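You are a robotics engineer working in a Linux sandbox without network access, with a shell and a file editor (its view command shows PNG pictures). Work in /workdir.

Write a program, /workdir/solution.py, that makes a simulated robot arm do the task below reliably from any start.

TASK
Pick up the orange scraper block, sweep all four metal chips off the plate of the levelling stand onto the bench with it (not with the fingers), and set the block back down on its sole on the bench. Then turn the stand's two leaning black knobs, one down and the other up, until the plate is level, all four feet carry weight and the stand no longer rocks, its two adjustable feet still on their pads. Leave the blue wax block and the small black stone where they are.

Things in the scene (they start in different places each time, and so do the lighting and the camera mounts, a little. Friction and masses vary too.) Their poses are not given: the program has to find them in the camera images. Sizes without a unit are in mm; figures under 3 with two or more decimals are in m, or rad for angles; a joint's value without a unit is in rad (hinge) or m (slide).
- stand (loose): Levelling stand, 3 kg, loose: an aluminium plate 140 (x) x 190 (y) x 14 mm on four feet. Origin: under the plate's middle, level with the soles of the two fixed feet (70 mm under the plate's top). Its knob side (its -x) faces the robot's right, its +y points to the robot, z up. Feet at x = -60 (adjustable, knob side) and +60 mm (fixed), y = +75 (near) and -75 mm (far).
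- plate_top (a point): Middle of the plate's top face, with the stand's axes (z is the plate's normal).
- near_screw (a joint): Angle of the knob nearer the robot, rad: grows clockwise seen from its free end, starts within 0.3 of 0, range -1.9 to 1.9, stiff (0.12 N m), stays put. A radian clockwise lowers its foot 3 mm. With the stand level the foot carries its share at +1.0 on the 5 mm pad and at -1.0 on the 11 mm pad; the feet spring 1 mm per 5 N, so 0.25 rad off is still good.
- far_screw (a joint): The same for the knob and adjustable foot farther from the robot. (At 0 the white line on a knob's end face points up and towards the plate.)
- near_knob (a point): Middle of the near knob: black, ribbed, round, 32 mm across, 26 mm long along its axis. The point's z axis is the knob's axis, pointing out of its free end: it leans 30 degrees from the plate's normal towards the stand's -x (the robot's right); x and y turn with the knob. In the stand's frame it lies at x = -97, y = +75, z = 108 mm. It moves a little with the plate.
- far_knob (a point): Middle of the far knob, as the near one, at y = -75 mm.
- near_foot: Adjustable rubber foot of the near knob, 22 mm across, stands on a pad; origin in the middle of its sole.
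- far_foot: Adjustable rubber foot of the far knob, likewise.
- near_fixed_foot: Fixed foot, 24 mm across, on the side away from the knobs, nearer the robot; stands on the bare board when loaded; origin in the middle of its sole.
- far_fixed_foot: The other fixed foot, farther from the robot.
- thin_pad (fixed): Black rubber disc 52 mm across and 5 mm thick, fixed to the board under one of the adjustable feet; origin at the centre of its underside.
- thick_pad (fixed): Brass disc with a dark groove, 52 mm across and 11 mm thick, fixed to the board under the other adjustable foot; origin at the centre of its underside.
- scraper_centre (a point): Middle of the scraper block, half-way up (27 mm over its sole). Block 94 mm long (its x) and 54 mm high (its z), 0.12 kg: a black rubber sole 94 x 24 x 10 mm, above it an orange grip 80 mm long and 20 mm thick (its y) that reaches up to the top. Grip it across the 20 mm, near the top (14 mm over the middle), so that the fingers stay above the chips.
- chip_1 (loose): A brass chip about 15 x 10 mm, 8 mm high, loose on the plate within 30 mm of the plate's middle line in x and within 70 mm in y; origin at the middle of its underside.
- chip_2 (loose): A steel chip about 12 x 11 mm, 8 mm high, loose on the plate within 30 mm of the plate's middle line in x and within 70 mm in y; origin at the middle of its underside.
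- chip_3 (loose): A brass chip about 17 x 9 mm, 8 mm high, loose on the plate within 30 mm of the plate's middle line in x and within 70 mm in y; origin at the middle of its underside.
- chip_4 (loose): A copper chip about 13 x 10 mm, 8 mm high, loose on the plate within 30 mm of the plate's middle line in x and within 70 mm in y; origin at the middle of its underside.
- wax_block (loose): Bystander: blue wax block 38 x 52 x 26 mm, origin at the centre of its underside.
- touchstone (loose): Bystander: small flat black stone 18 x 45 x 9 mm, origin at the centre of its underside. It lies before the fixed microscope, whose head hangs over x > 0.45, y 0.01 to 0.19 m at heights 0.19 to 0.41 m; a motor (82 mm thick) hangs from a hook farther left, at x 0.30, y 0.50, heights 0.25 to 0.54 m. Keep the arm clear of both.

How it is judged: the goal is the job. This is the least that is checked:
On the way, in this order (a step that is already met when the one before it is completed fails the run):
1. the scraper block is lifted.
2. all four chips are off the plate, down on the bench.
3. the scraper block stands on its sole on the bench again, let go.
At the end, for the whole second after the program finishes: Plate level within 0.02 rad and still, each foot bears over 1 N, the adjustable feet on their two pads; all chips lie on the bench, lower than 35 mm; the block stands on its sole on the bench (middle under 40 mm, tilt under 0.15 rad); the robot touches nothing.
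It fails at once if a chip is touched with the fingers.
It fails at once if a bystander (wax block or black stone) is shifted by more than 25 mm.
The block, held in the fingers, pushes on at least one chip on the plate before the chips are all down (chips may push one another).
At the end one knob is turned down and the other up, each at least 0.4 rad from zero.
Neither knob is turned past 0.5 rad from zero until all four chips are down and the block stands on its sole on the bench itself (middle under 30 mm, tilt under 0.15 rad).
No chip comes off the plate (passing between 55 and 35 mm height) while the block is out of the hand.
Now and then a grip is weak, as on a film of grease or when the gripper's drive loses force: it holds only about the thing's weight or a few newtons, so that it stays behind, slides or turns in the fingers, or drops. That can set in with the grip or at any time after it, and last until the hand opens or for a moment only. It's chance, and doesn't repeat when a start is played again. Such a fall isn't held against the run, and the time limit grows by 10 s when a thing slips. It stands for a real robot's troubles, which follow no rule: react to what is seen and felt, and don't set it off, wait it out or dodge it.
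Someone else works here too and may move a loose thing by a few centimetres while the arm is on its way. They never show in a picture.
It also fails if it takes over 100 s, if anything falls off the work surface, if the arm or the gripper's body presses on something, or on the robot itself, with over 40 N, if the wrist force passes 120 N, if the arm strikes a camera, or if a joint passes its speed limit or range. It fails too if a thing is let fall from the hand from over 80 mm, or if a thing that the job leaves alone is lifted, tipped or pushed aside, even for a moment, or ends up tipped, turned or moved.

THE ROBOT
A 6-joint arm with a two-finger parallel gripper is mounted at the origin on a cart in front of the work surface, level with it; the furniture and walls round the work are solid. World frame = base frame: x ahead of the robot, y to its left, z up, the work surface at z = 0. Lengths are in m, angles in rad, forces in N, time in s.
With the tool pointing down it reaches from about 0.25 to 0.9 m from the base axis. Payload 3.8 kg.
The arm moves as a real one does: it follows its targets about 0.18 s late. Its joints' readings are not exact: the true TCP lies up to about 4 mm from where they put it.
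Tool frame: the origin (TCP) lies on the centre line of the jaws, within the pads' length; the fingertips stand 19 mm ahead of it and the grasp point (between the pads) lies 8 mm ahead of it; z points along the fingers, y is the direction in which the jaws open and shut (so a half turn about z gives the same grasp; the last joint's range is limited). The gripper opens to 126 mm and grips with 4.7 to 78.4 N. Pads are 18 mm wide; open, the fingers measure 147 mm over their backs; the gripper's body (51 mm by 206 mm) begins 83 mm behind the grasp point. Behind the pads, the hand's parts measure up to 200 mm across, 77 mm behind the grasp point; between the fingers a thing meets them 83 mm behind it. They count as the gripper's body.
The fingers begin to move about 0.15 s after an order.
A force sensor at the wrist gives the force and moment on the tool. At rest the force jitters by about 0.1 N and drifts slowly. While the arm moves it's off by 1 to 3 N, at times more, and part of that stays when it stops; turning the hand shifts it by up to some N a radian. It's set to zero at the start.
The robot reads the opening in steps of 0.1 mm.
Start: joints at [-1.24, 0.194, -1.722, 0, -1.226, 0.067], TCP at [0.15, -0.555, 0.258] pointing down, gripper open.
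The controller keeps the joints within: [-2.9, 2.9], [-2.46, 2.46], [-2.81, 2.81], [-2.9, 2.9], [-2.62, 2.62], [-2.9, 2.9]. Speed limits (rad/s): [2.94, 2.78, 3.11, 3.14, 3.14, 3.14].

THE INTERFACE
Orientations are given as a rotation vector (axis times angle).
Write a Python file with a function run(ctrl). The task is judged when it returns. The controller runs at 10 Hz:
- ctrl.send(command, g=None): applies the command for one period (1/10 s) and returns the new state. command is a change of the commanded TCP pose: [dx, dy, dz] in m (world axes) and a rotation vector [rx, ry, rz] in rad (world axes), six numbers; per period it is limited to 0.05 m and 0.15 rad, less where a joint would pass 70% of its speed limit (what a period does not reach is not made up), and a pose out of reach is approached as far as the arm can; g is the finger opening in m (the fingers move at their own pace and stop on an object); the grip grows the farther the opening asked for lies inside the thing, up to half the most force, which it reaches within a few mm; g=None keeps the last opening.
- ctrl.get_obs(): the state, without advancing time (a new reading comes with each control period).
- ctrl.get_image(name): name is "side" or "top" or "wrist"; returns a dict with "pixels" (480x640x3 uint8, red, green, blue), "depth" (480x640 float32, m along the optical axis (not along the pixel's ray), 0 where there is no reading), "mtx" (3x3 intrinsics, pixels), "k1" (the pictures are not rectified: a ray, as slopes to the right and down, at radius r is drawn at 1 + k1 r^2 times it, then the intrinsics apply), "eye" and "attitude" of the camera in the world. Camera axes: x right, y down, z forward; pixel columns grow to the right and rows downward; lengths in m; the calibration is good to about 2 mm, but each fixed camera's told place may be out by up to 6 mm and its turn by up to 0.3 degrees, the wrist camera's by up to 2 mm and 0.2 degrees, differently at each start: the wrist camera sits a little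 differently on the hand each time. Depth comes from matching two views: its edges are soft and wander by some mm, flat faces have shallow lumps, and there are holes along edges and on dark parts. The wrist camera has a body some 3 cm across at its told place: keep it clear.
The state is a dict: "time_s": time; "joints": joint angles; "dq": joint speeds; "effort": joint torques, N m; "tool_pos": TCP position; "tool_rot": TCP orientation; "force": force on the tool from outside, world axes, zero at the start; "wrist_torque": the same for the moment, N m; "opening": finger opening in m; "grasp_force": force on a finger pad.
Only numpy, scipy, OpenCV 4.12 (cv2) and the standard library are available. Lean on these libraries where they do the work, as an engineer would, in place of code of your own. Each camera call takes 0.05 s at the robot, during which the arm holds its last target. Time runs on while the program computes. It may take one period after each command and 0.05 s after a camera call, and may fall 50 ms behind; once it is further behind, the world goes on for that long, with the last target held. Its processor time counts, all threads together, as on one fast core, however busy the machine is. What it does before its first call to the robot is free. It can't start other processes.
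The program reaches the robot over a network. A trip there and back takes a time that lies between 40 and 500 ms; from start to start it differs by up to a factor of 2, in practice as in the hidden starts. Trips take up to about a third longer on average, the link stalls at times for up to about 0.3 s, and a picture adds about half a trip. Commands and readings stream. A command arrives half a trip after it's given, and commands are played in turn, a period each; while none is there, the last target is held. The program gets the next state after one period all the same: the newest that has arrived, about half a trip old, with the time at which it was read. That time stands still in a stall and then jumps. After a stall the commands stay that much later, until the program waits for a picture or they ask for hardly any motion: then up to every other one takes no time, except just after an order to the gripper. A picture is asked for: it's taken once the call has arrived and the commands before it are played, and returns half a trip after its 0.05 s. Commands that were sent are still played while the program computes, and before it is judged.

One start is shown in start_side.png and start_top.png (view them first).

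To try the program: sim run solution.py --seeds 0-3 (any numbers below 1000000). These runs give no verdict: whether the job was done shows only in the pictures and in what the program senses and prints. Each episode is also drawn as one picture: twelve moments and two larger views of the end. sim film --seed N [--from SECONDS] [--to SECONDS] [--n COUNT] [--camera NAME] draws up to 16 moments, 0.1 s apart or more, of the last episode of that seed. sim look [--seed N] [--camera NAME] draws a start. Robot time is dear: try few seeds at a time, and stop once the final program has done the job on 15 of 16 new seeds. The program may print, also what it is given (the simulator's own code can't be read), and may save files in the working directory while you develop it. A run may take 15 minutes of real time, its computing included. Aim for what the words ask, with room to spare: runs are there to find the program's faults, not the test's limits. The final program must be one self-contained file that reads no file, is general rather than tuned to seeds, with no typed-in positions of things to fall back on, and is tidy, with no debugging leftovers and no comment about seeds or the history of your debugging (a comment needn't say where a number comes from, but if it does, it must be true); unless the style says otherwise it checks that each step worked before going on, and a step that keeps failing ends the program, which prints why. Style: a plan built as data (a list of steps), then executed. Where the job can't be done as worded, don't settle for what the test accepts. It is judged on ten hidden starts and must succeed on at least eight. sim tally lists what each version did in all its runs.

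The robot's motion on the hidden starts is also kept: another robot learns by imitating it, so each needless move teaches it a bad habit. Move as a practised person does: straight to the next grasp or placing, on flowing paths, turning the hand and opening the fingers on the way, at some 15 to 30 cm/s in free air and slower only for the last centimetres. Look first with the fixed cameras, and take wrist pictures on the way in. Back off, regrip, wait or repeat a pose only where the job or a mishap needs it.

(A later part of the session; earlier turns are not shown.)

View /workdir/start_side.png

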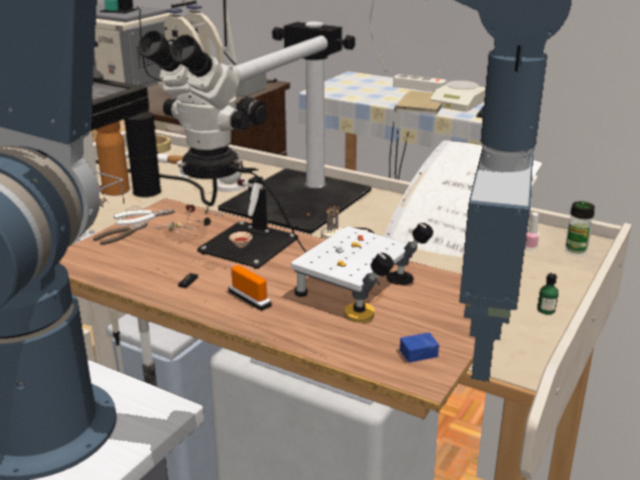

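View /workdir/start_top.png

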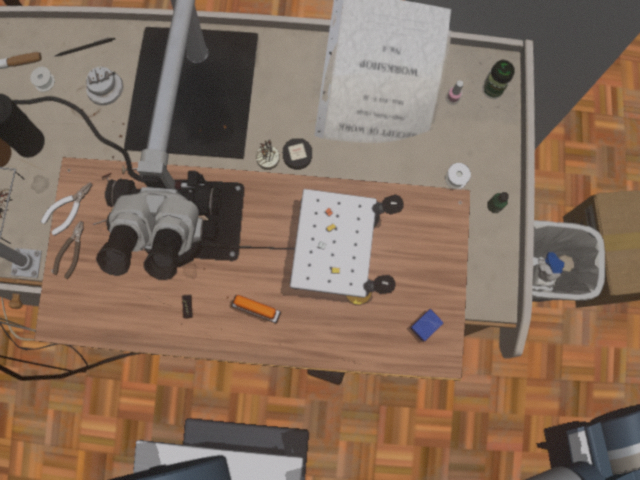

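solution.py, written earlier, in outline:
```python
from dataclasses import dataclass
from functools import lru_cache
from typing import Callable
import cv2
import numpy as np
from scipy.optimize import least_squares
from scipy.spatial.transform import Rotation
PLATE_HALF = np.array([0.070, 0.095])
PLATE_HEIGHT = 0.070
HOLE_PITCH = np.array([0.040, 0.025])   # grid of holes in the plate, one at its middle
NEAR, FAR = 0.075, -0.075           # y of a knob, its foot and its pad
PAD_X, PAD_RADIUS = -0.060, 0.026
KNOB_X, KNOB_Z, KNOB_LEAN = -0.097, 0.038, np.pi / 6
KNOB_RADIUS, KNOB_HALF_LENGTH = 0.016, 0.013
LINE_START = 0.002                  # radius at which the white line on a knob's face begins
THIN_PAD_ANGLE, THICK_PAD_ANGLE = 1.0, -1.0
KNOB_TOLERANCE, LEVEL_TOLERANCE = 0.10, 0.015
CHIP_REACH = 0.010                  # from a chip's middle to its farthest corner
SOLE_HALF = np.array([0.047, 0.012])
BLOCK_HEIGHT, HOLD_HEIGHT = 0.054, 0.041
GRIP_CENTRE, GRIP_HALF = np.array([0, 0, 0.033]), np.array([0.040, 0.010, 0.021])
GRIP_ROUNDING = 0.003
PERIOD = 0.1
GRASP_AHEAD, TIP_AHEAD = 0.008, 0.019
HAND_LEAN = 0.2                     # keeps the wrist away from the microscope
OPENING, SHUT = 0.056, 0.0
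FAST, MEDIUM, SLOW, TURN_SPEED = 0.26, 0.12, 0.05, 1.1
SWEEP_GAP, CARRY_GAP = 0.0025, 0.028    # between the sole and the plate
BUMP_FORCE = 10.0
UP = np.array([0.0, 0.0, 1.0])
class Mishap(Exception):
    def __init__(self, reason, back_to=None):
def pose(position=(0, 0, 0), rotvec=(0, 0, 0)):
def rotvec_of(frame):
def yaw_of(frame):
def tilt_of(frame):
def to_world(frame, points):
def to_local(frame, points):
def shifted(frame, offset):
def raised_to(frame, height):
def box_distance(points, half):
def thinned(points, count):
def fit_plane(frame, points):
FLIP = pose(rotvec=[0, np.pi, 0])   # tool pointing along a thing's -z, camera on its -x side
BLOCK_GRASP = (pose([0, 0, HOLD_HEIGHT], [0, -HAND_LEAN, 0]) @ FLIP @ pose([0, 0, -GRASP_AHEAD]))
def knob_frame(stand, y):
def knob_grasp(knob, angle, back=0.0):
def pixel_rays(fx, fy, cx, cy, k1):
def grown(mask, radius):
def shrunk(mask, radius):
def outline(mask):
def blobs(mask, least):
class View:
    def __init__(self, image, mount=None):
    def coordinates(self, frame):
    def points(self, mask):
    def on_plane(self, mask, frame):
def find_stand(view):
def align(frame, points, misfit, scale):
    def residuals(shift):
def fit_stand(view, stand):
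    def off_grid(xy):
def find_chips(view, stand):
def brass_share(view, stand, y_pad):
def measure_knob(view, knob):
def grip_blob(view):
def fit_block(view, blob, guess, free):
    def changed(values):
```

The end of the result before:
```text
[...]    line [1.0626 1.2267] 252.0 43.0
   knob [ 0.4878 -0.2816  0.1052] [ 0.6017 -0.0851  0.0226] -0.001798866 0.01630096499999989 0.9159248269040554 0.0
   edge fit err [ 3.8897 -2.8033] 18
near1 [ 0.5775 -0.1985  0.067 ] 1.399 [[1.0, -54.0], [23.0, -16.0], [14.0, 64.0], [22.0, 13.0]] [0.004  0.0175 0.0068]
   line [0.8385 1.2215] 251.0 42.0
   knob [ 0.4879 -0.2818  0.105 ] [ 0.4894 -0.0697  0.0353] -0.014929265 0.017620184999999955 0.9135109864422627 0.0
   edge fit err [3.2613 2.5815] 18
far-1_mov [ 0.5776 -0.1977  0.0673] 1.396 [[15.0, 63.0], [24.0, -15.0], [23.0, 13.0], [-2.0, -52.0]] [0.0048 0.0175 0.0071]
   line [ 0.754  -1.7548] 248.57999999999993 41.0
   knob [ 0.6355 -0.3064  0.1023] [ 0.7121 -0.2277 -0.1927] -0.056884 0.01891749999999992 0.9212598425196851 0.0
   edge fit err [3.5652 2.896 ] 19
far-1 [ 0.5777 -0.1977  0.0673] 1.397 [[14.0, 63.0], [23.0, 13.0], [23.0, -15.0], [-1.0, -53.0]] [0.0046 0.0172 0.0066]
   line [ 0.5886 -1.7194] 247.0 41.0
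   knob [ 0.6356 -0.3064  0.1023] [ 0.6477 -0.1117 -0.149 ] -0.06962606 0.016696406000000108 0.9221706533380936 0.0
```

```bash
cd /workdir; sed -i "/edge fit err/d; /print('   line'/d" solution.py
cat > wrap.txt <<'E'

_run=run
def run(ctrl):
    import pickle,time,traceback
    np.set_printoptions(precision=4,suppress=True,linewidth=200)
    L=[];S=[]
    class C:
        def get_obs(s):return ctrl.get_obs()
        def send(s,c,g=None):
            o=ctrl.send(c,g);S.append((c,g,o));return o
        def get_image(s,n):
            im=ctrl.get_image(n);L.append((n,im,ctrl.get_obs()));return im
    try:_run(C())
    except Exception:print(traceback.format_exc())
    f="data/r_%d.pkl"%(time.time_ns()//1000%10**10);print(f)
    pickle.dump((L,S),open(f,"wb"))
E
cat > go.sh <<'E'
cat solution.py wrap.txt > dev.py; sim run dev.py --seeds $1
E
cat > tr.py <<'E'
import pickle,sys,numpy as np,cv2
L,S=pickle.load(open(sys.argv[1],'rb'))
a,b=(float(sys.argv[2]),float(sys.argv[3])) if len(sys.argv)>2 else (0,0)
f=lambda v,k=1,d=1:' '.join('%7.*f'%(d,x*k) for x in v)
for c,g,o in S:
    if a<=o['time_s']<=b:print('%5.2f'%o['time_s'],f(o['tool_pos'],1e3),'|%4.0f'%(np.linalg.norm(c[:3])*1e4),'|',f(o['force']),'|',f(o['wrist_torque'],1,2),'| %5.1f %5.1f'%(o['opening']*1e3,o['grasp_force']),g)
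ims=[]
for n,im,o in L[2:]:
    c=im['pixels'][...,::-1].copy();cv2.putText(c,'%.1f'%o['time_s'],(5,470),0,1,(0,255,0),2);ims.append(c)
while len(ims)%3:ims.append(ims[0]*0)
cv2.imwrite('a.png',np.vstack([np.hstack(ims[i:i+3]) for i in range(0,len(ims),3)]))
E
sh go.sh 0-1
```

```text
seed 0: ran (26.41 s, 0.57 s of it while the program computed)
  peaks (forces smoothed over 0.04 s; joint_speed as a share of its limit): {'wrist_N': 20.67, 'joint_speed': 0.34}
  printed:
    top [ 0.5665 -0.2116  0.07  ] 1.383019900968663 [ 0.4179 -0.0407 -0.0011] 1.3263458002887418 0.0030985514295063603
    wrist [ 0.4121 -0.0388 -0.0017] 1.2187242858405094 0.0007921150056989252
    hold [ 0.0282 -1.7147  0.8954] [ 0.     -0.0052 -0.    ] 0.0006230205761330561
    stand [ 0.5621 -0.21    0.0678] 1.3755440297430837 [ 0.0062 -0.0155] [[-0.023000000044703484, 0.05900000035762787], [-0.017999999225139618, -0.014999999664723873], [-0.004999999888241291, -0.04500000178813934], [0.0010000000474974513, 0.013000000268220901]]
    8.2 s, sweep: the hand bumped into something
    hold [ 0.0274 -1.6743  0.8901] [ 0.    -0.007 -0.   ] 0.000588421649123304
    stand [ 0.5621 -0.2101  0.0679] 1.3740066645014992 [ 0.0064 -0.015 ] [[-0.017999999225139618, -0.014999999664723873], [-0.023000000044703484, 0.057999998331069946], [0.0020000000949949026, 0.013000000268220901], [-0.006000000052154064, -0.04500000178813934]]
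    hold [-0.2729 -1.4965  0.7805] [ 0.     -0.0065  0.    ] 0.000686380139007201
    stand [ 0.5621 -0.2102  0.0687] 1.3764371818852636 [ 0.0075 -0.0158] []
    down [ 0.4122 -0.0401 -0.0014] 1.3807830010934365 0.0005627008100990751
    brass 0.8994006849315068 0.0 []
    knob [ 0.959  -0.4397  0.6314] -0.30427036
    width 0.03128
    18.6 s, turn near knob: the knob's white line cannot be seen
    width 0.03128
    20.6 s, turn near knob: the knob's white line cannot be seen
    width 0.03128
    22.6 s, turn near knob: the knob's white line cannot be seen
    width 0.03128
    25.0 s, turn near knob: the knob's white line cannot be seen
    Stopping: step 'turn near knob' failed 4 times.
    data/r_2393119811.pkl
seed 1: stopped at 19.40 s: the force at the wrist passed 120 N (19.4 s, 0.68 s of it while the program computed)
  peaks (forces smoothed over 0.04 s; joint_speed as a share of its limit): {'wrist_N': 122.25, 'joint_speed': 0.37}
  printed:
    top [ 0.5505 -0.165   0.07  ] 1.7445537561296551 [ 0.4233 -0.0462 -0.0045] 1.6724376075724683 0.00286817966188384
    wrist [ 0.4279 -0.0477 -0.0021] 1.6758870790438876 0.0007537160655261263
    hold [-0.78    0.5545  0.258 ] [0.     0.0025 0.    ] 0.0005656177559859295
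    stand [ 0.5558 -0.173   0.0677] 1.7476084339279894 [-0.0164 -0.0209] [[-0.010999999940395355, -0.017000000923871994], [0.014000000432133675, 0.04899999871850014], [-0.004999999888241291, 0.013000000268220901], [0.010999999940395355, -0.05299999937415123]]
    hold [-0.6597  0.472   0.151 ] [ 0.      0.0035 -0.    ] 0.0005320110201828463
    stand [ 0.5559 -0.1728  0.0683] 1.7500954813676546 [-0.0167 -0.0219] []
    down [ 0.4283 -0.0493 -0.0017] 1.7511171689424478 0.0005302819713913797
    brass 0.0 0.6498886414253897 []
    knob [ 0.7226 -0.8362  0.4999] -0.01618834
    width 0.03128
    turned [ 11.1593 -17.1395   1.5291] -2.0954504
    16.5 s, turn near knob: the knob did not follow the hand
    width 0.03128
seed 0 drawn, picture: /workdir/pics/film_10_0.png
seed 1 drawn, picture: /workdir/pics/film_10_1.png
2 run
```

```bash
cd /workdir; python tr.py data/r_2393119811.pkl 2 19
```

View /workdir/a.png

View /workdir/pics/film_10_1.png

```text
 2.00   292.7  -288.1   191.1 | 250 |     0.2    -0.3     0.3 |   -0.10    0.01    0.01 |  56.0   0.0 0.056
 2.10   304.3  -266.5   185.7 | 250 |    -0.2    -0.0     0.9 |   -0.12    0.02   -0.01 |  56.0   0.0 0.056
 2.20   316.0  -245.0   180.2 | 250 |    -1.2    -0.4     0.2 |   -0.11    0.02    0.01 |  56.0   0.0 0.056
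 2.30   327.6  -223.5   174.7 | 250 |     0.0     1.0     0.8 |   -0.13    0.02    0.00 |  56.0   0.0 0.056
 2.40   339.3  -202.0   169.4 | 250 |     0.2    -0.2    -0.9 |   -0.14    0.02    0.00 |  56.0   0.0 0.056
 2.50   351.3  -180.6   165.2 | 250 |    -0.4    -0.2    -0.4 |   -0.15    0.03   -0.01 |  56.0   0.0 0.056
 2.60   363.5  -159.3   161.4 | 250 |    -0.3    -1.0     0.1 |   -0.16    0.04   -0.00 |  56.0   0.0 0.056
 2.70   375.4  -137.8   156.4 | 250 |     0.1     0.8    -0.8 |   -0.16    0.04   -0.00 |  56.0   0.0 0.056
 2.80   387.0  -116.1   150.9 | 167 |     1.2    -0.1    -1.2 |   -0.18    0.04    0.00 |  56.0   0.0 0.056
 2.90   397.8   -94.9   145.3 |  83 |     1.1    -0.4     0.5 |   -0.15    0.01   -0.00 |  56.0   0.0 0.056
 3.21   411.3   -60.7   133.7 |  59 |     0.2    -0.1    -0.2 |   -0.16    0.03   -0.00 |  56.0   0.0 None
 3.31   412.4   -59.6   132.0 | 119 |     0.4    -0.4    -0.0 |   -0.20    0.06    0.00 |  56.0   0.0 None
 3.41   415.7   -59.2   129.4 | 170 |    -0.1    -0.6     1.2 |   -0.20    0.01   -0.00 |  56.0   0.0 None
 3.51   416.8   -57.3   121.3 | 149 |     1.3     0.0     0.2 |   -0.20    0.01   -0.01 |  56.0   0.0 None
 3.60   414.4   -53.9   108.2 | 129 |    -0.5     0.0    -0.9 |   -0.20    0.08    0.00 |  56.0   0.0 None
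 3.71   412.1   -49.9    91.9 | 118 |    -0.0    -0.9    -0.1 |   -0.19    0.07    0.00 |  56.0   0.0 None
 3.81   411.7   -46.9    78.4 |  78 |     0.5    -0.4    -0.6 |   -0.20    0.07    0.00 |  56.0   0.0 None
 3.91   412.1   -44.5    66.4 |  39 |     1.0     0.1    -0.7 |   -0.19    0.06   -0.00 |  56.0   0.0 None
 4.01   412.0   -42.4    56.7 |   0 |     0.4     0.6    -0.4 |   -0.18    0.06    0.01 |  56.0   0.0 0.0
 4.11   411.6   -41.1    50.5 |   0 |     0.6    -0.1    -0.2 |   -0.19    0.06    0.00 |  56.0   0.0 0.0
 4.21   411.5   -40.6    48.3 |   0 |     0.4    -0.1    -0.1 |   -0.18    0.06   -0.00 |  46.9   0.0 0.0
 4.31   412.0   -40.5    48.1 |   0 |     0.6    -0.1    -0.3 |   -0.20    0.04    0.00 |  26.1   0.0 0.0
 4.41   412.1   -40.5    48.0 |   0 |     0.5    -0.2     0.8 |   -0.20    0.07    0.00 |  19.9  39.0 0.0
 4.51   412.1   -40.5    48.0 |   0 |     0.1    -0.8     2.3 |   -0.21    0.11   -0.01 |  19.9  39.0 0.0
 4.61   412.1   -40.5    48.0 |  82 |    -0.1    -0.9     3.8 |   -0.20    0.11   -0.02 |  19.9  39.0 None
 4.71   412.1   -40.5    48.0 | 164 |    -0.1    -1.7     4.3 |   -0.33    0.14   -0.03 |  19.9  39.0 None
 4.80   410.8   -39.6    49.5 | 246 |     0.8    -0.7    -2.7 |   -0.29    0.02   -0.02 |  19.9  39.0 None
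 4.91   406.2   -37.7    60.4 | 246 |     0.9    -0.5    -2.3 |   -0.26    0.10    0.01 |  19.9  39.0 None
 5.01   405.1   -37.3    79.6 | 185 |     0.9    -0.7    -1.8 |   -0.25    0.09    0.01 |  19.9  39.0 None
 5.11   407.5   -37.6   103.1 | 182 |    -1.3    -0.3    -1.6 |   -0.23    0.11    0.00 |  19.9  39.0 None
 5.21   413.2   -38.8   123.6 | 242 |    -0.1    -0.5    -0.8 |   -0.15    0.13    0.02 |  19.9  39.0 None
 5.31   424.1   -44.6   137.8 | 246 |     0.3    -0.4    -0.9 |   -0.15    0.10    0.01 |  19.9  39.0 None
 5.41   440.8   -55.9   145.8 | 246 |    -0.9     1.3    -1.5 |   -0.20    0.11    0.01 |  19.9  39.0 None
 5.51   459.4   -69.6   147.6 | 246 |    -0.4    -1.0    -0.2 |   -0.23    0.09    0.00 |  19.9  39.0 None
 5.61   478.4   -84.1   147.3 | 246 |     0.3     0.5    -0.7 |   -0.23    0.08    0.00 |  19.9  39.0 None
 5.71   498.0   -98.7   147.2 | 246 |     0.8    -1.4    -0.1 |   -0.25    0.06    0.01 |  19.9  39.0 None
 5.81   517.8  -113.3   147.3 | 246 |     0.9    -0.3    -0.6 |   -0.23    0.08    0.00 |  19.9  39.0 None
 5.91   537.7  -127.9   147.4 | 246 |     0.8    -0.7    -0.7 |   -0.25    0.07    0.00 |  19.9  39.0 None
 6.01   557.6  -142.6   147.5 | 246 |     0.4     0.7    -0.3 |   -0.25    0.06    0.00 |  19.9  39.0 None
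 6.11   577.5  -157.2   147.5 | 246 |     0.4     0.2    -0.7 |   -0.25    0.06    0.00 |  19.9  39.0 None
 6.21   597.4  -171.9   147.6 | 246 |    -0.8    -0.7    -0.7 |   -0.25    0.06   -0.00 |  19.9  39.0 None
 6.31   617.3  -186.5   147.7 | 164 |    -1.1    -1.0    -1.3 |   -0.25    0.05    0.00 |  19.9  39.0 None
 6.41   636.9  -200.9   147.7 |  82 |     0.4    -0.4    -1.2 |   -0.29   -0.00   -0.01 |  19.9  39.0 None
 6.76   665.7  -226.2   146.7 |  26 |     0.1    -0.2    -1.0 |   -0.26    0.04   -0.00 |  19.9  39.0 None
 6.86   665.7  -228.5   147.1 |  52 |     0.0    -0.1    -0.7 |   -0.24    0.05    0.00 |  19.9  39.0 None
 6.95   665.7  -230.0   146.2 |  78 |     0.1     0.1    -0.3 |   -0.24    0.03    0.00 |  19.9  39.0 None
 7.06   664.3  -231.4   142.2 |  68 |     0.1    -0.1    -0.5 |   -0.23    0.02   -0.00 |  19.9  39.0 None
 7.16   663.8  -233.4   136.3 |  49 |     0.6     0.8     0.1 |   -0.25    0.02    0.01 |  19.9  39.0 None
 7.26   665.1  -234.2   130.5 |  61 |     0.6     0.2    -1.2 |   -0.26   -0.02   -0.01 |  19.9  39.0 None
 7.36   663.2  -233.7   125.0 |  90 |     0.9    -0.3    -0.9 |   -0.29   -0.00   -0.01 |  19.9  39.0 None
 7.46   657.0  -231.8   118.0 | 113 |     0.5     0.7    -1.3 |   -0.29   -0.02   -0.01 |  19.9  39.0 None
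 7.56   651.4  -230.8   115.6 | 118 |     9.3    -1.6     7.5 |   -0.16   -1.67   -0.32 |  19.9  39.1 None
 7.66   640.1  -228.2   116.0 | 118 |     2.5    -0.8     3.8 |   -0.26   -0.59   -0.10 |  19.9  39.1 None
 7.76   629.2  -225.8   116.6 | 113 |    -1.8     0.4     0.1 |   -0.29    0.17    0.05 |  19.9  39.1 None
 7.86   629.2  -225.6   118.0 |  90 |    -1.3     0.8    -1.6 |   -0.22    0.23    0.04 |  19.9  39.1 None
 7.96   640.1  -230.0   121.4 |  61 |     0.1     0.1    -0.6 |   -0.28    0.02   -0.01 |  19.9  39.1 None
 8.06   651.0  -234.0   122.4 |  49 |     0.8    -0.2    -1.3 |   -0.32   -0.01   -0.01 |  19.9  39.1 None
 8.16   658.0  -234.6   121.4 |  68 |     0.2    -0.5    -1.4 |   -0.31   -0.01   -0.01 |  19.9  39.1 None
 8.26   661.7  -232.7   122.7 |  45 |     0.9    -0.4    -1.7 |   -0.29    0.03   -0.01 |  19.9  39.1 None
 8.36   663.4  -231.3   125.9 |  45 |     0.2    -0.9    -0.7 |   -0.27    0.02   -0.01 |  19.9  39.1 None
 8.46   663.3  -230.9   128.5 |  45 |     0.1     0.2    -1.4 |   -0.27    0.02   -0.00 |  19.9  39.1 None
 8.77   664.9  -231.1   144.1 |  26 |     0.8    -0.0    -1.0 |   -0.26    0.02   -0.01 |  19.9  39.1 None
 8.88   664.8  -231.0   144.6 |  52 |     0.2    -0.2    -1.6 |   -0.26    0.04   -0.01 |  19.9  39.1 None
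 8.97   664.8  -231.0   144.6 |  77 |     0.3    -0.3    -1.2 |   -0.27    0.04    0.00 |  19.9  39.1 None
 9.07   665.3  -231.2   144.5 |  60 |    -0.6    -0.0    -0.7 |   -0.23    0.11    0.01 |  19.9  39.1 None
 9.18   667.5  -232.9   141.1 |  44 |     0.8    -0.2    -0.0 |   -0.25   -0.03   -0.01 |  19.9  39.1 None
 9.28   664.9  -233.4   131.9 |  68 |     0.6    -0.1    -0.7 |   -0.28    0.02   -0.01 |  19.9  39.1 None
 9.38   660.3  -233.2   123.8 |  95 |     0.4    -0.1    -1.3 |   -0.28    0.02   -0.01 |  19.9  39.1 None
 9.45   656.0  -231.9   118.6 | 116 |     1.0     0.1    -0.9 |   -0.27   -0.03   -0.01 |  19.9  39.1 None
 9.57   648.8  -230.6   115.8 | 116 |     6.3    -1.1     4.2 |   -0.26   -0.97   -0.18 |  19.9  39.1 None
 9.68   637.5  -228.1   116.0 | 116 |     3.8    -1.3     4.9 |   -0.25   -0.67   -0.11 |  19.9  39.1 None
 9.78   626.6  -225.4   116.7 | 116 |     0.8     0.0    -0.4 |   -0.29   -0.08   -0.01 |  19.9  39.1 None
 9.88   615.1  -223.0   117.4 | 116 |    -0.1     0.1    -1.0 |   -0.29    0.02   -0.00 |  19.9  39.1 None
 9.97   603.9  -220.7   117.7 | 116 |    -0.9     0.4    -1.3 |   -0.28    0.02   -0.01 |  19.9  39.1 None
10.07   592.6  -218.5   117.9 | 116 |     0.4     0.7    -1.2 |   -0.28   -0.00   -0.00 |  19.9  39.1 None
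10.18   581.2  -216.2   118.1 | 116 |     0.2     0.5    -1.1 |   -0.29    0.00   -0.01 |  19.9  39.1 None
10.28   569.9  -213.9   118.3 | 116 |    -0.4    -0.7    -1.2 |   -0.29   -0.00   -0.00 |  19.9  39.1 None
10.38   558.9  -211.7   119.0 | 116 |     0.4    -0.4    -1.5 |   -0.28   -0.01   -0.01 |  19.9  39.1 None
10.47   548.0  -209.6   119.9 | 104 |     1.0    -0.1    -0.8 |   -0.28   -0.01   -0.01 |  19.9  39.1 None
10.57   537.0  -207.5   120.5 |  88 |     0.2    -0.5    -0.6 |   -0.29    0.01   -0.01 |  19.9  39.1 None
10.68   526.3  -205.3   120.8 |  72 |     0.6    -0.4    -0.2 |   -0.28    0.01   -0.01 |  19.9  39.1 None
10.78   516.8  -203.4   121.0 |  68 |    -0.4    -0.6    -0.8 |   -0.27    0.01   -0.01 |  19.9  39.1 None
10.87   509.5  -202.0   121.1 |  68 |    -0.2    -0.5    -1.2 |   -0.29    0.01   -0.00 |  19.9  39.1 None
10.97   502.0  -200.5   121.2 |  68 |     0.7    -0.6    -1.0 |   -0.28   -0.03   -0.01 |  19.9  39.1 None
11.07   495.3  -199.2   121.2 |  63 |     0.4    -0.0    -1.6 |   -0.28   -0.04   -0.01 |  19.9  39.1 None
11.18   488.5  -197.8   121.3 |  79 |    -0.5     0.0    -1.6 |   -0.29   -0.00   -0.01 |  19.9  39.1 None
11.28   482.5  -196.5   122.8 | 110 |    -0.8     0.1    -1.3 |   -0.27    0.08    0.00 |  19.9  39.2 None
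11.38   479.7  -196.4   127.4 |  77 |     0.7    -1.1    -1.8 |   -0.33   -0.01   -0.02 |  19.9  39.2 None
11.47   476.8  -195.1   135.2 |  39 |     0.0    -0.4    -2.0 |   -0.27    0.04   -0.00 |  19.9  39.2 None
11.86   470.2  -193.4   152.0 |  82 |     0.1     0.1    -1.0 |   -0.27    0.05    0.00 |  19.9  39.2 None
11.96   470.6  -193.8   152.5 | 164 |     0.3     0.1    -2.1 |   -0.27    0.08    0.01 |  19.9  39.2 None
12.06   470.4  -192.4   154.6 | 246 |     1.4    -1.3    -1.0 |   -0.43   -0.06   -0.03 |  19.9  39.2 None
12.16   466.2  -181.7   153.6 | 246 |     1.2    -1.3    -1.6 |   -0.40   -0.04   -0.02 |  19.9  39.2 None
12.26   457.5  -162.4   150.1 | 246 |     0.1     1.1    -1.2 |   -0.29    0.05   -0.00 |  19.9  39.2 None
12.36   448.6  -140.8   147.2 | 246 |     1.0     0.8    -2.0 |   -0.27    0.03    0.00 |  19.9  39.2 None
12.46   440.2  -118.8   144.5 | 228 |    -0.8     0.6    -0.3 |   -0.27    0.03   -0.00 |  19.9  39.2 None
12.56   431.8   -96.5   141.5 | 174 |     0.3     1.6    -0.9 |   -0.23    0.04   -0.00 |  19.9  39.2 None
12.66   424.2   -75.2   137.4 | 167 |     0.1     0.0    -0.2 |   -0.18    0.05    0.01 |  19.9  39.2 None
12.76   418.5   -58.8   130.0 | 197 |    -0.6     0.8     0.1 |   -0.13    0.07    0.01 |  19.9  39.2 None
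12.86   416.1   -49.1   119.3 | 170 |    -1.0     0.7    -0.9 |   -0.15    0.11    0.01 |  19.9  39.2 None
12.95   416.0   -45.5   105.8 | 120 |     0.1    -0.4     0.0 |   -0.21    0.05   -0.00 |  19.9  39.2 None
13.06   415.3   -44.4    87.0 |  70 |     0.3     0.2    -1.1 |   -0.24    0.04    0.00 |  19.9  39.2 None
13.16   414.5   -44.0    72.3 |  32 |     0.5    -0.2    -1.1 |   -0.26    0.06    0.00 |  19.9  39.2 None
13.26   414.2   -43.2    61.4 |  16 |     0.2     0.3    -1.7 |   -0.26    0.05   -0.00 |  19.9  39.2 None
13.35   413.7   -42.6    54.9 |   0 |     0.6    -0.1    -1.2 |   -0.26    0.05    0.00 |  19.9  39.2 0.056
13.46   413.5   -41.8    50.9 |   0 |    -0.0     0.3    -1.0 |   -0.25    0.05   -0.00 |  19.9  39.2 0.056
13.56   413.6   -41.4    49.6 |   0 |    -0.0     0.0     0.1 |   -0.20    0.04   -0.00 |  28.8   0.0 0.056
13.82   413.5   -41.0    48.8 |  85 |     0.2    -0.1     0.2 |   -0.21    0.04    0.00 |  55.8   0.0 0.056
13.93   413.5   -41.0    48.7 | 170 |     0.2    -0.2     0.4 |   -0.20    0.04    0.00 |  56.0   0.0 0.056
14.02   411.6   -40.0    50.6 | 252 |    -0.2    -0.2    -0.8 |   -0.25    0.03    0.00 |  56.0   0.0 0.056
14.12   407.1   -39.6    62.3 | 214 |    -0.1     0.7    -0.8 |   -0.20    0.05    0.01 |  56.0   0.0 0.056
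14.22   406.8   -43.7    81.2 | 216 |     0.3     1.2    -0.3 |   -0.15    0.05    0.02 |  56.0   0.0 0.056
14.32   409.3   -52.7   101.2 | 255 |     0.2     1.5     0.5 |   -0.12    0.03    0.00 |  56.0   0.0 0.056
14.43   412.2   -69.7   115.8 | 255 |    -0.6     0.1    -0.9 |   -0.24    0.06    0.01 |  56.0   0.0 0.056
14.53   417.2   -90.9   126.7 | 255 |     0.7     0.9     1.6 |   -0.20    0.02    0.00 |  56.0   0.0 0.056
14.62   422.2  -114.8   132.9 | 255 |    -0.0    -0.5     0.2 |   -0.26    0.05   -0.01 |  56.0   0.0 0.056
14.72   426.7  -139.2   137.1 | 255 |     0.1    -1.2     0.5 |   -0.31    0.05   -0.00 |  56.0   0.0 0.056
14.82   431.5  -163.8   141.3 | 255 |    -1.1     0.5     0.4 |   -0.33    0.05   -0.00 |  56.0   0.0 0.056
14.93   436.5  -188.3   145.7 | 255 |     0.2    -1.1    -0.6 |   -0.36    0.06   -0.01 |  56.0   0.0 0.056
15.03   441.5  -212.9   150.1 | 255 |    -0.5    -0.7    -0.5 |   -0.39    0.06   -0.00 |  56.0   0.0 0.056
15.12   446.6  -237.5   154.5 | 255 |    -0.5     0.4     0.3 |   -0.41    0.07   -0.00 |  56.0   0.0 0.056
15.22   451.6  -262.0   158.9 | 170 |     0.5     0.7     0.2 |   -0.44    0.07   -0.00 |  56.0   0.0 0.056
15.32   456.7  -286.4   163.0 |  85 |    -0.8    -0.3    -0.7 |   -0.51    0.06   -0.01 |  56.0   0.0 0.056
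15.68   463.2  -325.0   168.6 |  46 |     0.9    -0.1     0.1 |   -0.52    0.07   -0.01 |  56.0   0.0 None
15.79   463.3  -325.6   168.9 |  92 |     0.7    -0.0     0.3 |   -0.52    0.07   -0.00 |  56.0   0.0 None
15.89   463.5  -325.1   167.9 | 129 |     0.4     0.0     0.3 |   -0.51    0.08    0.00 |  56.0   0.0 None
15.99   465.1  -325.7   163.4 | 112 |    -0.1    -1.0     1.5 |   -0.55    0.08   -0.02 |  56.0   0.0 None
16.09   465.3  -321.1   153.5 |  94 |     0.7    -0.2     0.7 |   -0.53    0.09    0.00 |  56.0   0.0 None
16.19   465.5  -313.2   142.2 |  85 |     0.8    -0.1    -0.3 |   -0.52    0.09    0.00 |  56.0   0.0 None
16.28   466.7  -307.0   133.6 |  57 |     0.2    -0.4    -0.2 |   -0.51    0.09    0.01 |  56.0   0.0 None
16.39   468.3  -301.7   125.5 |  28 |    -0.3    -0.7     0.3 |   -0.52    0.08   -0.00 |  56.0   0.0 None
16.49   469.1  -298.1   119.7 |   0 |     0.4     0.2     0.0 |   -0.52    0.08   -0.01 |  56.0   0.0 0.0
16.59   469.5  -295.9   116.2 |   0 |    -0.0    -0.1    -0.3 |   -0.51    0.09    0.00 |  56.0   0.0 0.0
16.69   469.8  -295.3   114.9 |   0 |    -0.2     0.4     0.0 |   -0.52    0.08    0.00 |  55.1   0.0 0.0
16.79   470.0  -295.4   114.7 |   0 |     0.1    -0.2    -0.1 |   -0.52    0.09   -0.01 |  38.8   0.0 0.0
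16.89   470.4  -295.4   114.7 |   0 |     0.9    -0.0     0.6 |   -0.50    0.01   -0.03 |  31.3  39.2 0.0
16.99   470.3  -295.4   114.6 |   0 |     0.8    -1.2     0.7 |   -0.70   -0.01   -0.06 |  31.3  39.2 0.0
17.09   470.3  -295.3   114.6 |   0 |     1.0    -1.4     1.0 |   -0.71   -0.06   -0.08 |  31.3  39.2 None
17.19   470.3  -295.3   114.6 |   0 |     1.1    -1.6     1.1 |   -0.76   -0.09   -0.09 |  31.3  39.2 None
17.29   470.2  -295.2   114.5 |   0 |     0.3    -2.1     1.1 |   -0.78    0.05   -0.15 |  31.3  39.2 None
17.39   470.1  -295.2   114.5 |   0 |    -0.4    -2.7     1.3 |   -0.87    0.24   -0.07 |  31.3  39.2 None
17.49   470.1  -295.2   114.5 |   0 |    -2.5    -3.4     1.2 |   -1.02    0.61    0.12 |  31.3  39.2 None
17.59   470.0  -295.1   114.4 |   0 |    -5.6    -4.4     1.9 |   -1.21    1.09    0.37 |  31.3  39.2 None
17.69   469.8  -295.1   114.3 |   0 |    -9.1    -6.3     3.0 |   -1.45    1.62    0.65 |  31.3  39.2 None
17.79   469.7  -295.0   114.3 |   0 |   -11.5    -8.9     4.1 |   -1.73    2.17    0.94 |  31.3  39.2 None
17.89   469.6  -295.0   114.2 |   0 |   -13.5    -8.8     4.1 |   -1.96    2.59    1.15 |  31.3  39.2 None
17.99   469.5  -294.9   114.2 |   0 |   -16.6   -10.8     4.3 |   -2.21    2.99    1.37 |  31.3  39.2 None
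18.09   469.5  -294.9   114.1 |   0 |   -15.9   -10.9     3.6 |   -2.23    2.85    1.29 |  31.3  39.2 0.056
18.19   469.4  -294.8   114.1 |   0 |   -15.2   -11.0     2.4 |   -2.27    2.78    1.24 |  31.3  39.2 0.056
18.29   469.5  -294.8   114.1 |   0 |    -7.1    -5.1    -0.3 |   -1.57    1.45    0.68 |  32.2   4.5 0.056
18.39   469.7  -294.7   114.1 |   0 |    -0.2    -0.6     0.5 |   -0.54    0.09   -0.00 |  48.4   0.0 0.056
18.72   469.7  -294.7   114.1 |   0 |    -0.3    -0.1     0.5 |   -0.51    0.09    0.01 |  56.0   0.0 0.0
18.82   469.7  -294.7   114.1 |   0 |    -0.3    -0.0     0.4 |   -0.52    0.09   -0.00 |  56.0   0.0 0.0
18.92   469.7  -294.7   114.1 |   0 |    -0.3    -0.0     0.3 |   -0.52    0.09    0.00 |  45.3   0.0 0.0
```

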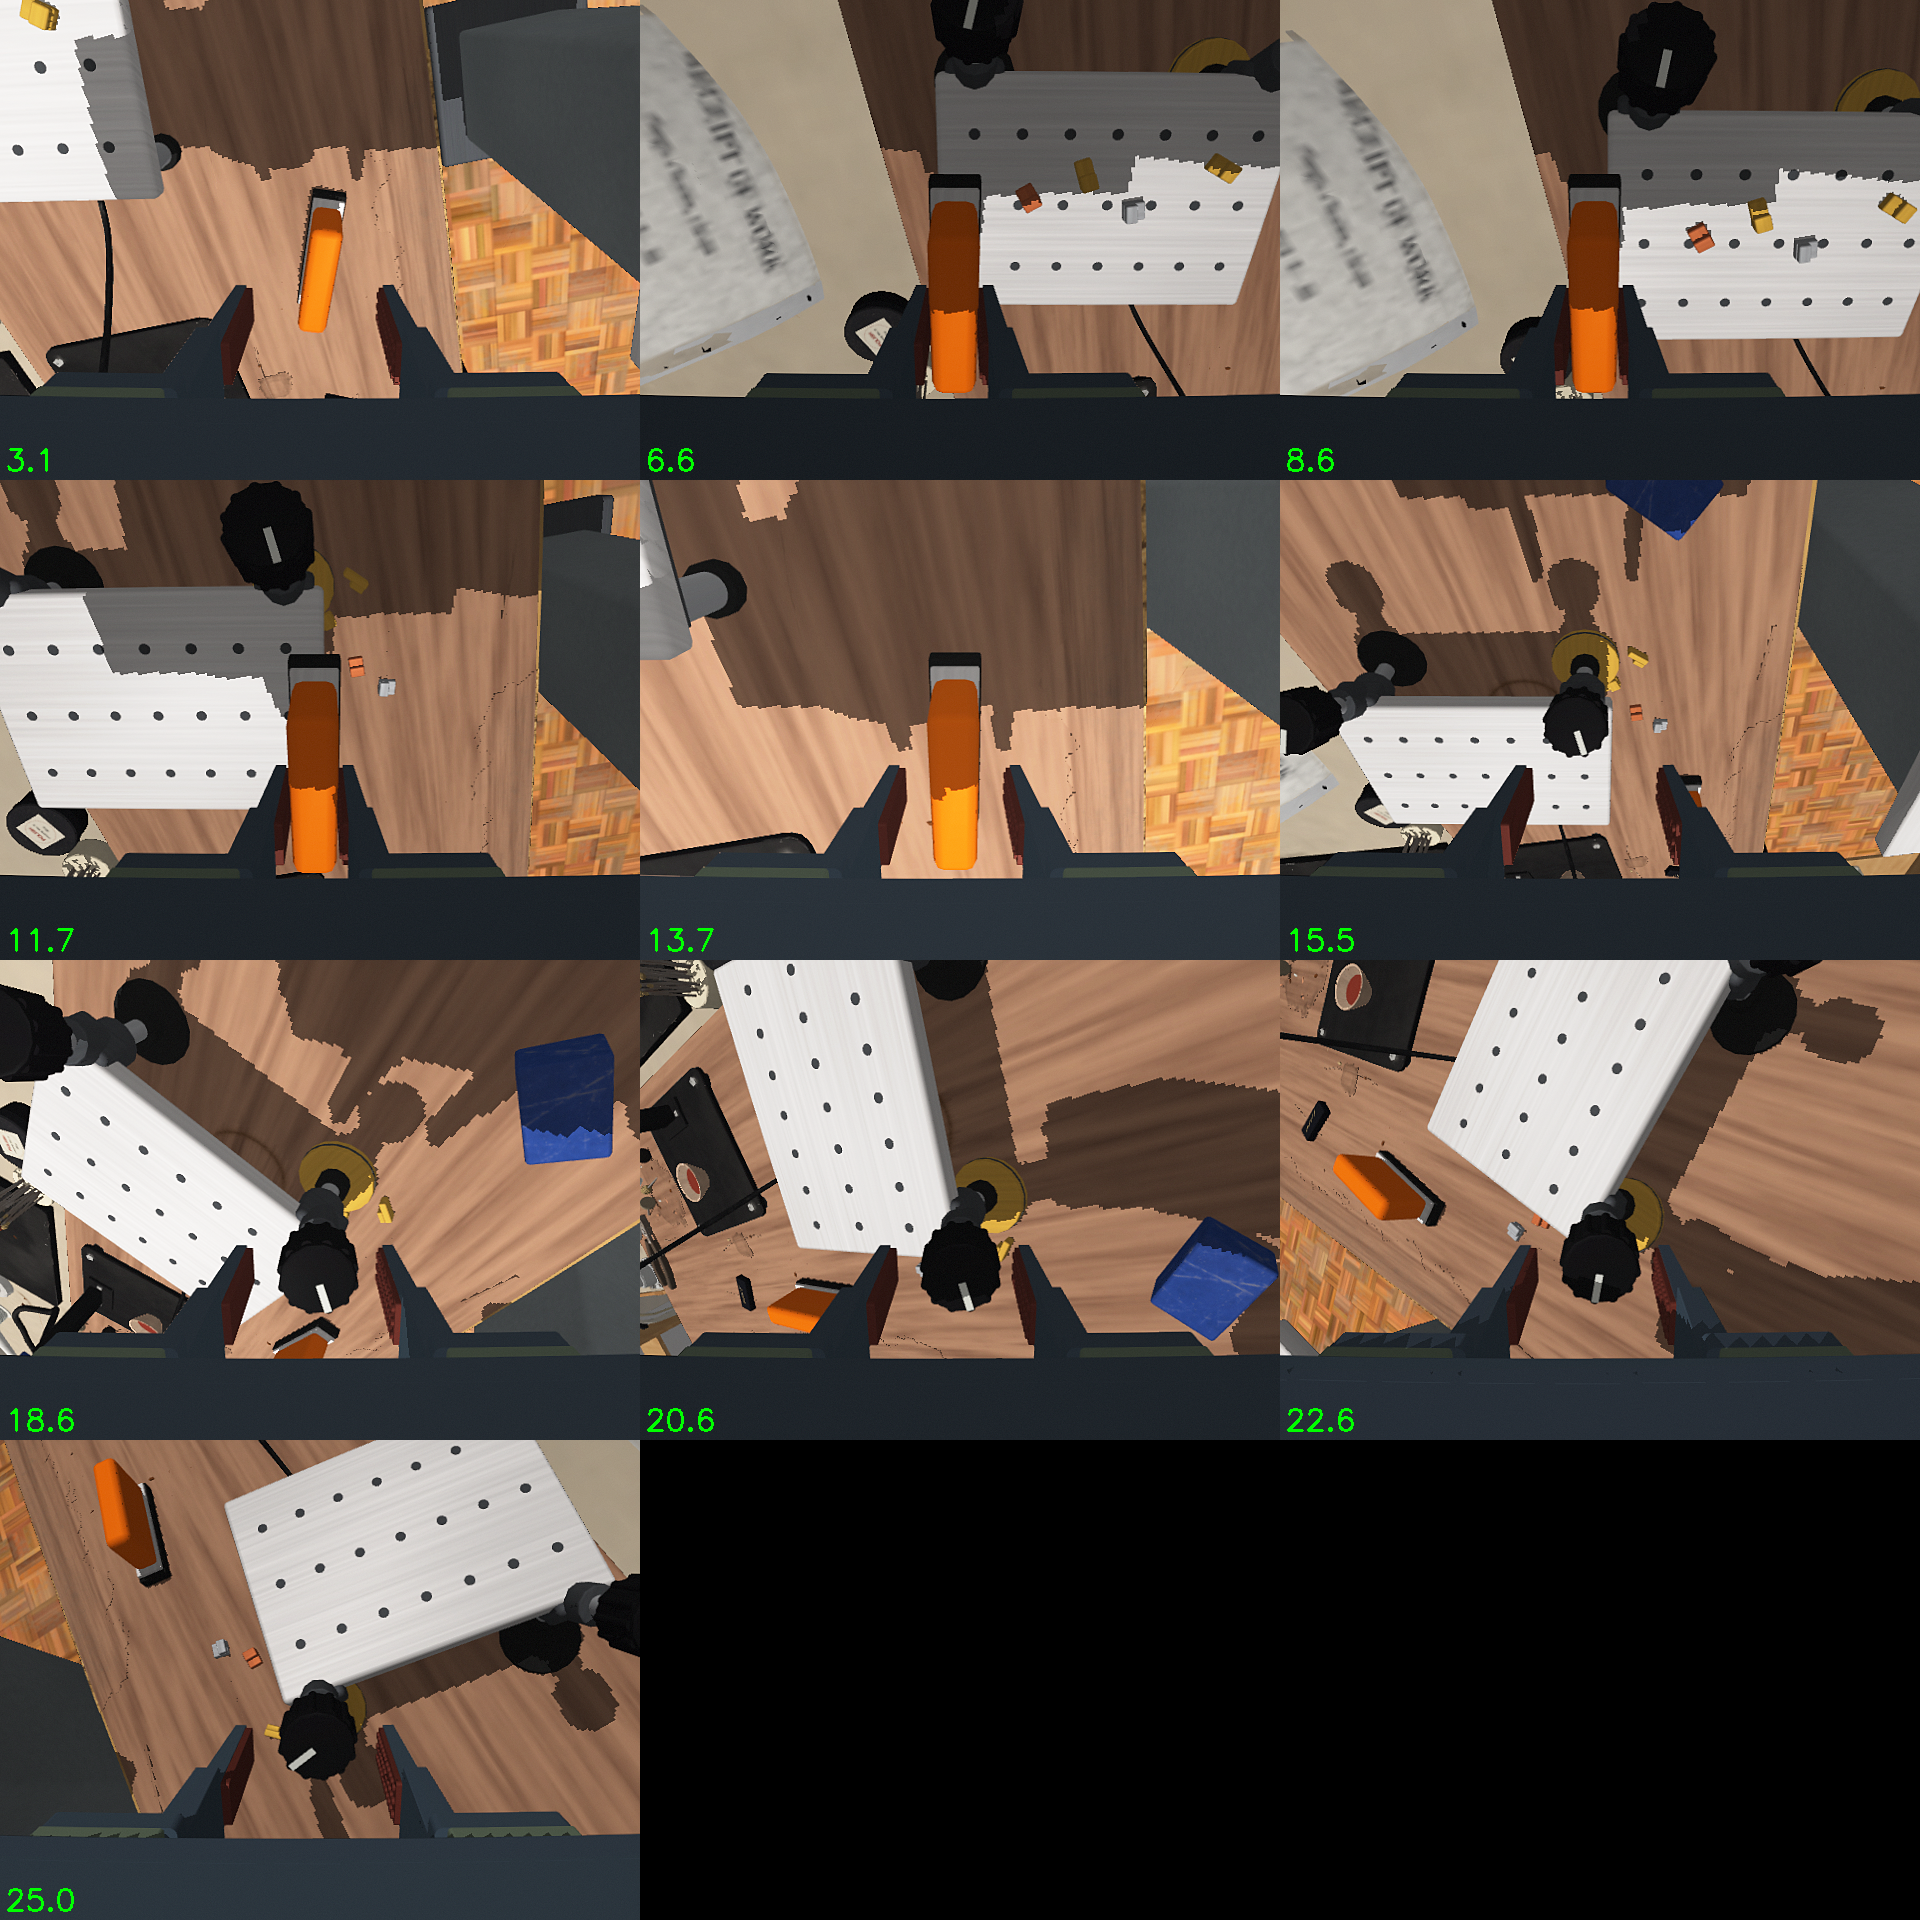

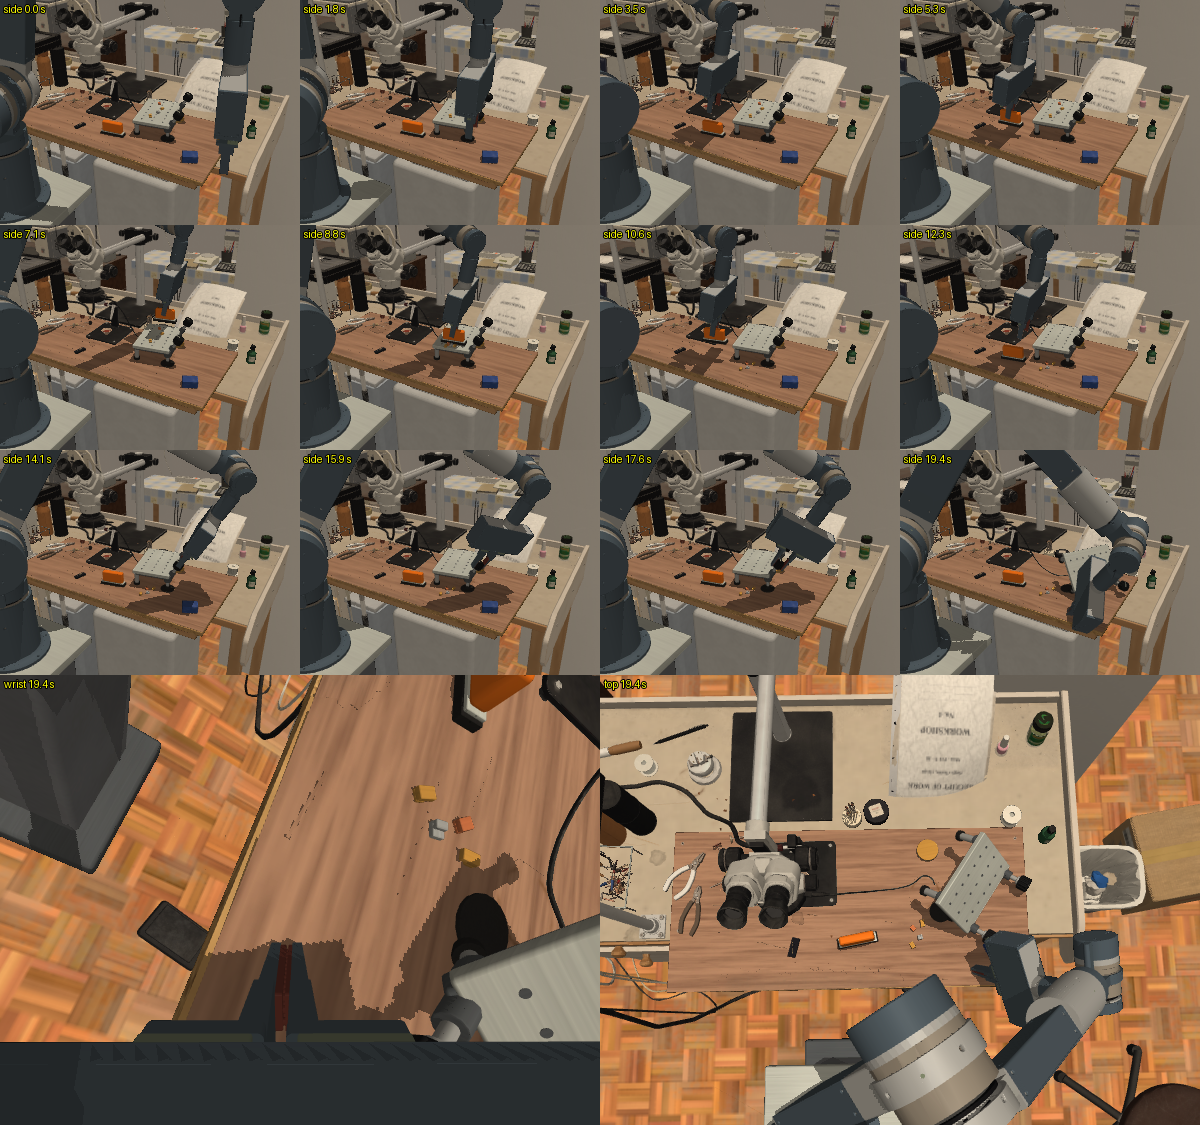

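```bash
cd /workdir; cat > t2.py <<'E'
from solution import *
import pickle,glob
np.set_printoptions(precision=2,suppress=True,linewidth=200)
ims=[pickle.load(open(f,'rb')) for f in sorted(glob.glob('data/g_*.pkl'))]
ims=[(d['wrist'],d['obs']) for d in ims]
L,S=pickle.load(open('data/r_2393119811.pkl','rb'))
o=L[0][2];im=L[0][1];mount=np.linalg.inv(pose(o['tool_pos'],o['tool_rot']))@pose(im['eye'],im['attitude'])
for im,o in ims+[(l[1],0) for l in L if l[0]=='wrist'][:4]:
    v=View(im,mount);x,y,z=v.coordinates(v.tool)
    m=v.valid&(z<-.085)&(z>-.12)&(abs(y)<.04)&(x<.04)
    col=(im['depth'][:,310:330]<.12)&v.valid[:,310:330]
    f=v.valid&(z>-.03)&(z<.0)&(abs(x)<.02)
    print(m.sum(),np.percentile(x[m]*1e3,[10,50,90]),np.polyfit(z[m],x[m],1)*[100,1e3],np.argmax(col.mean(1)>.5), np.array([np.median(y[f&(y>0)])+np.median(y[f&(y<0)])])*500,np.percentile(x[f],70)*1e3)
p=L[0][2]['tool_pos'].copy();C=[]
for c,g,o in S:p=p+c[:3];C.append(p)
C=np.array(C);T=np.array([o['time_s'] for _,_,o in S]);A=np.array([o['tool_pos'] for _,_,o in S])
for i in np.where((T>8.7)&(T<11.9))[0]:
    print(round(T[i],2),C[i-3]*1e3,A[i]*1e3,S[i][2]['joints'])
E
python t2.py
```

```text
33678 [23.56 24.17 24.77] [-0.57 23.62] 400 [1.75] 6.8419647
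29138 [23.17 23.78 24.39] [-0.37 23.43] 399 [1.46] 6.595034
36377 [24.86 25.47 26.07] [-0.67 24.82] 395 [1.15] 8.174529
34361 [23.82 24.43 25.03] [-0.89 23.57] 398 [-0.19] 7.1636434
37337 [25.22 25.82 26.42] [-0.46 25.37] 388 [1.19] 8.546387
39202 [25.99 26.59 27.19] [-0.57 26.03] 386 [1.57] 9.478155
33695 [23.56 24.17 24.78] [-0.64 23.56] 399 [1.73] 6.90797
33776 [23.57 24.18 24.78] [-0.58 23.61] 399 [1.8] 7.187173
29722 [23.56 24.16 24.77] [-0.49 23.7 ] 401 [0.5] 7.4949155
30227 [23.56 24.16 24.76] [-0.55 23.63] 400 [0.38] 7.567926
8.77 [ 664.63 -232.52  135.68] [ 664.93 -231.09  144.05] [-0.38  0.59 -1.41  0.23 -1.2   1.29]
8.88 [ 664.3  -232.68  140.12] [ 664.8  -231.01  144.59] [-0.38  0.59 -1.41  0.23 -1.2   1.29]
8.98 [ 663.98 -232.85  144.56] [ 664.8  -231.01  144.59] [-0.38  0.59 -1.41  0.23 -1.2   1.29]
9.07 [ 663.95 -232.83  141.98] [ 665.26 -231.23  144.54] [-0.38  0.59 -1.41  0.23 -1.2   1.29]
9.18 [ 663.91 -232.8   136.82] [ 667.49 -232.91  141.07] [-0.38  0.59 -1.41  0.23 -1.19  1.29]
9.28 [ 663.84 -232.75  129.08] [ 664.9  -233.45  131.93] [-0.38  0.6  -1.42  0.23 -1.17  1.29]
9.38 [ 662.66 -232.48  123.21] [ 660.31 -233.17  123.83] [-0.38  0.6  -1.43  0.23 -1.16  1.28]
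9.45 [ 659.78 -231.89  119.93] [ 656.   -231.95  118.58] [-0.39  0.6  -1.45  0.23 -1.16  1.28]
9.57 [ 653.12 -230.56  119.26] [ 648.81 -230.58  115.84] [-0.39  0.59 -1.47  0.23 -1.14  1.28]
9.68 [ 643.81 -228.71  119.35] [ 637.53 -228.09  116.04] [-0.39  0.57 -1.5   0.23 -1.14  1.27]
9.78 [ 632.43 -226.44  119.45] [ 626.59 -225.4   116.66] [-0.39  0.55 -1.53  0.24 -1.13  1.27]
9.88 [ 621.05 -224.17  119.56] [ 615.15 -222.97  117.38] [-0.4   0.53 -1.56  0.24 -1.12  1.26]
9.98 [ 609.67 -221.9   119.67] [ 603.87 -220.74  117.74] [-0.4   0.51 -1.6   0.24 -1.11  1.25]
10.07 [ 598.29 -219.64  119.77] [ 592.56 -218.49  117.92] [-0.4   0.49 -1.63  0.24 -1.1   1.25]
10.18 [ 586.9  -217.37  119.88] [ 581.19 -216.21  118.08] [-0.41  0.47 -1.66  0.24 -1.09  1.24]
10.28 [ 575.52 -215.1   119.99] [ 569.86 -213.93  118.27] [-0.41  0.45 -1.69  0.24 -1.08  1.24]
10.38 [ 564.14 -212.83  120.09] [ 558.89 -211.73  118.95] [-0.42  0.42 -1.72  0.24 -1.08  1.23]
10.48 [ 552.76 -210.57  120.2 ] [ 548.01 -209.62  119.86] [-0.42  0.4  -1.75  0.24 -1.07  1.22]
10.58 [ 541.38 -208.3   120.31] [ 536.97 -207.46  120.49] [-0.42  0.38 -1.77  0.24 -1.06  1.22]
10.68 [ 530.   -206.03  120.41] [ 526.28 -205.32  120.82] [-0.43  0.36 -1.8   0.24 -1.05  1.21]
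10.78 [ 519.79 -204.    120.51] [ 516.8  -203.42  121.01] [-0.43  0.34 -1.82  0.24 -1.05  1.21]
10.87 [ 511.16 -202.28  120.59] [ 509.48 -201.99  121.13] [-0.44  0.33 -1.84  0.25 -1.04  1.2 ]
10.98 [ 504.11 -200.87  120.65] [ 501.96 -200.52  121.18] [-0.44  0.32 -1.86  0.25 -1.04  1.2 ]
11.08 [ 497.47 -199.55  120.72] [ 495.29 -199.17  121.17] [-0.44  0.3  -1.88  0.25 -1.04  1.19]
11.18 [ 490.83 -198.23  120.78] [ 488.5  -197.77  121.28] [-0.45  0.29 -1.89  0.25 -1.03  1.19]
11.28 [ 484.19 -196.9   120.84] [ 482.53 -196.54  122.79] [-0.45  0.28 -1.91  0.25 -1.03  1.19]
11.38 [ 478.94 -195.9   124.08] [ 479.71 -196.41  127.43] [-0.45  0.26 -1.91  0.25 -1.04  1.19]
11.47 [ 475.34 -195.28  131.12] [ 476.77 -195.13  135.23] [-0.45  0.25 -1.91  0.25 -1.05  1.19]
11.86 [ 473.41 -195.05  141.97] [ 470.25 -193.4   151.95] [-0.45  0.22 -1.91  0.24 -1.09  1.2 ]
```

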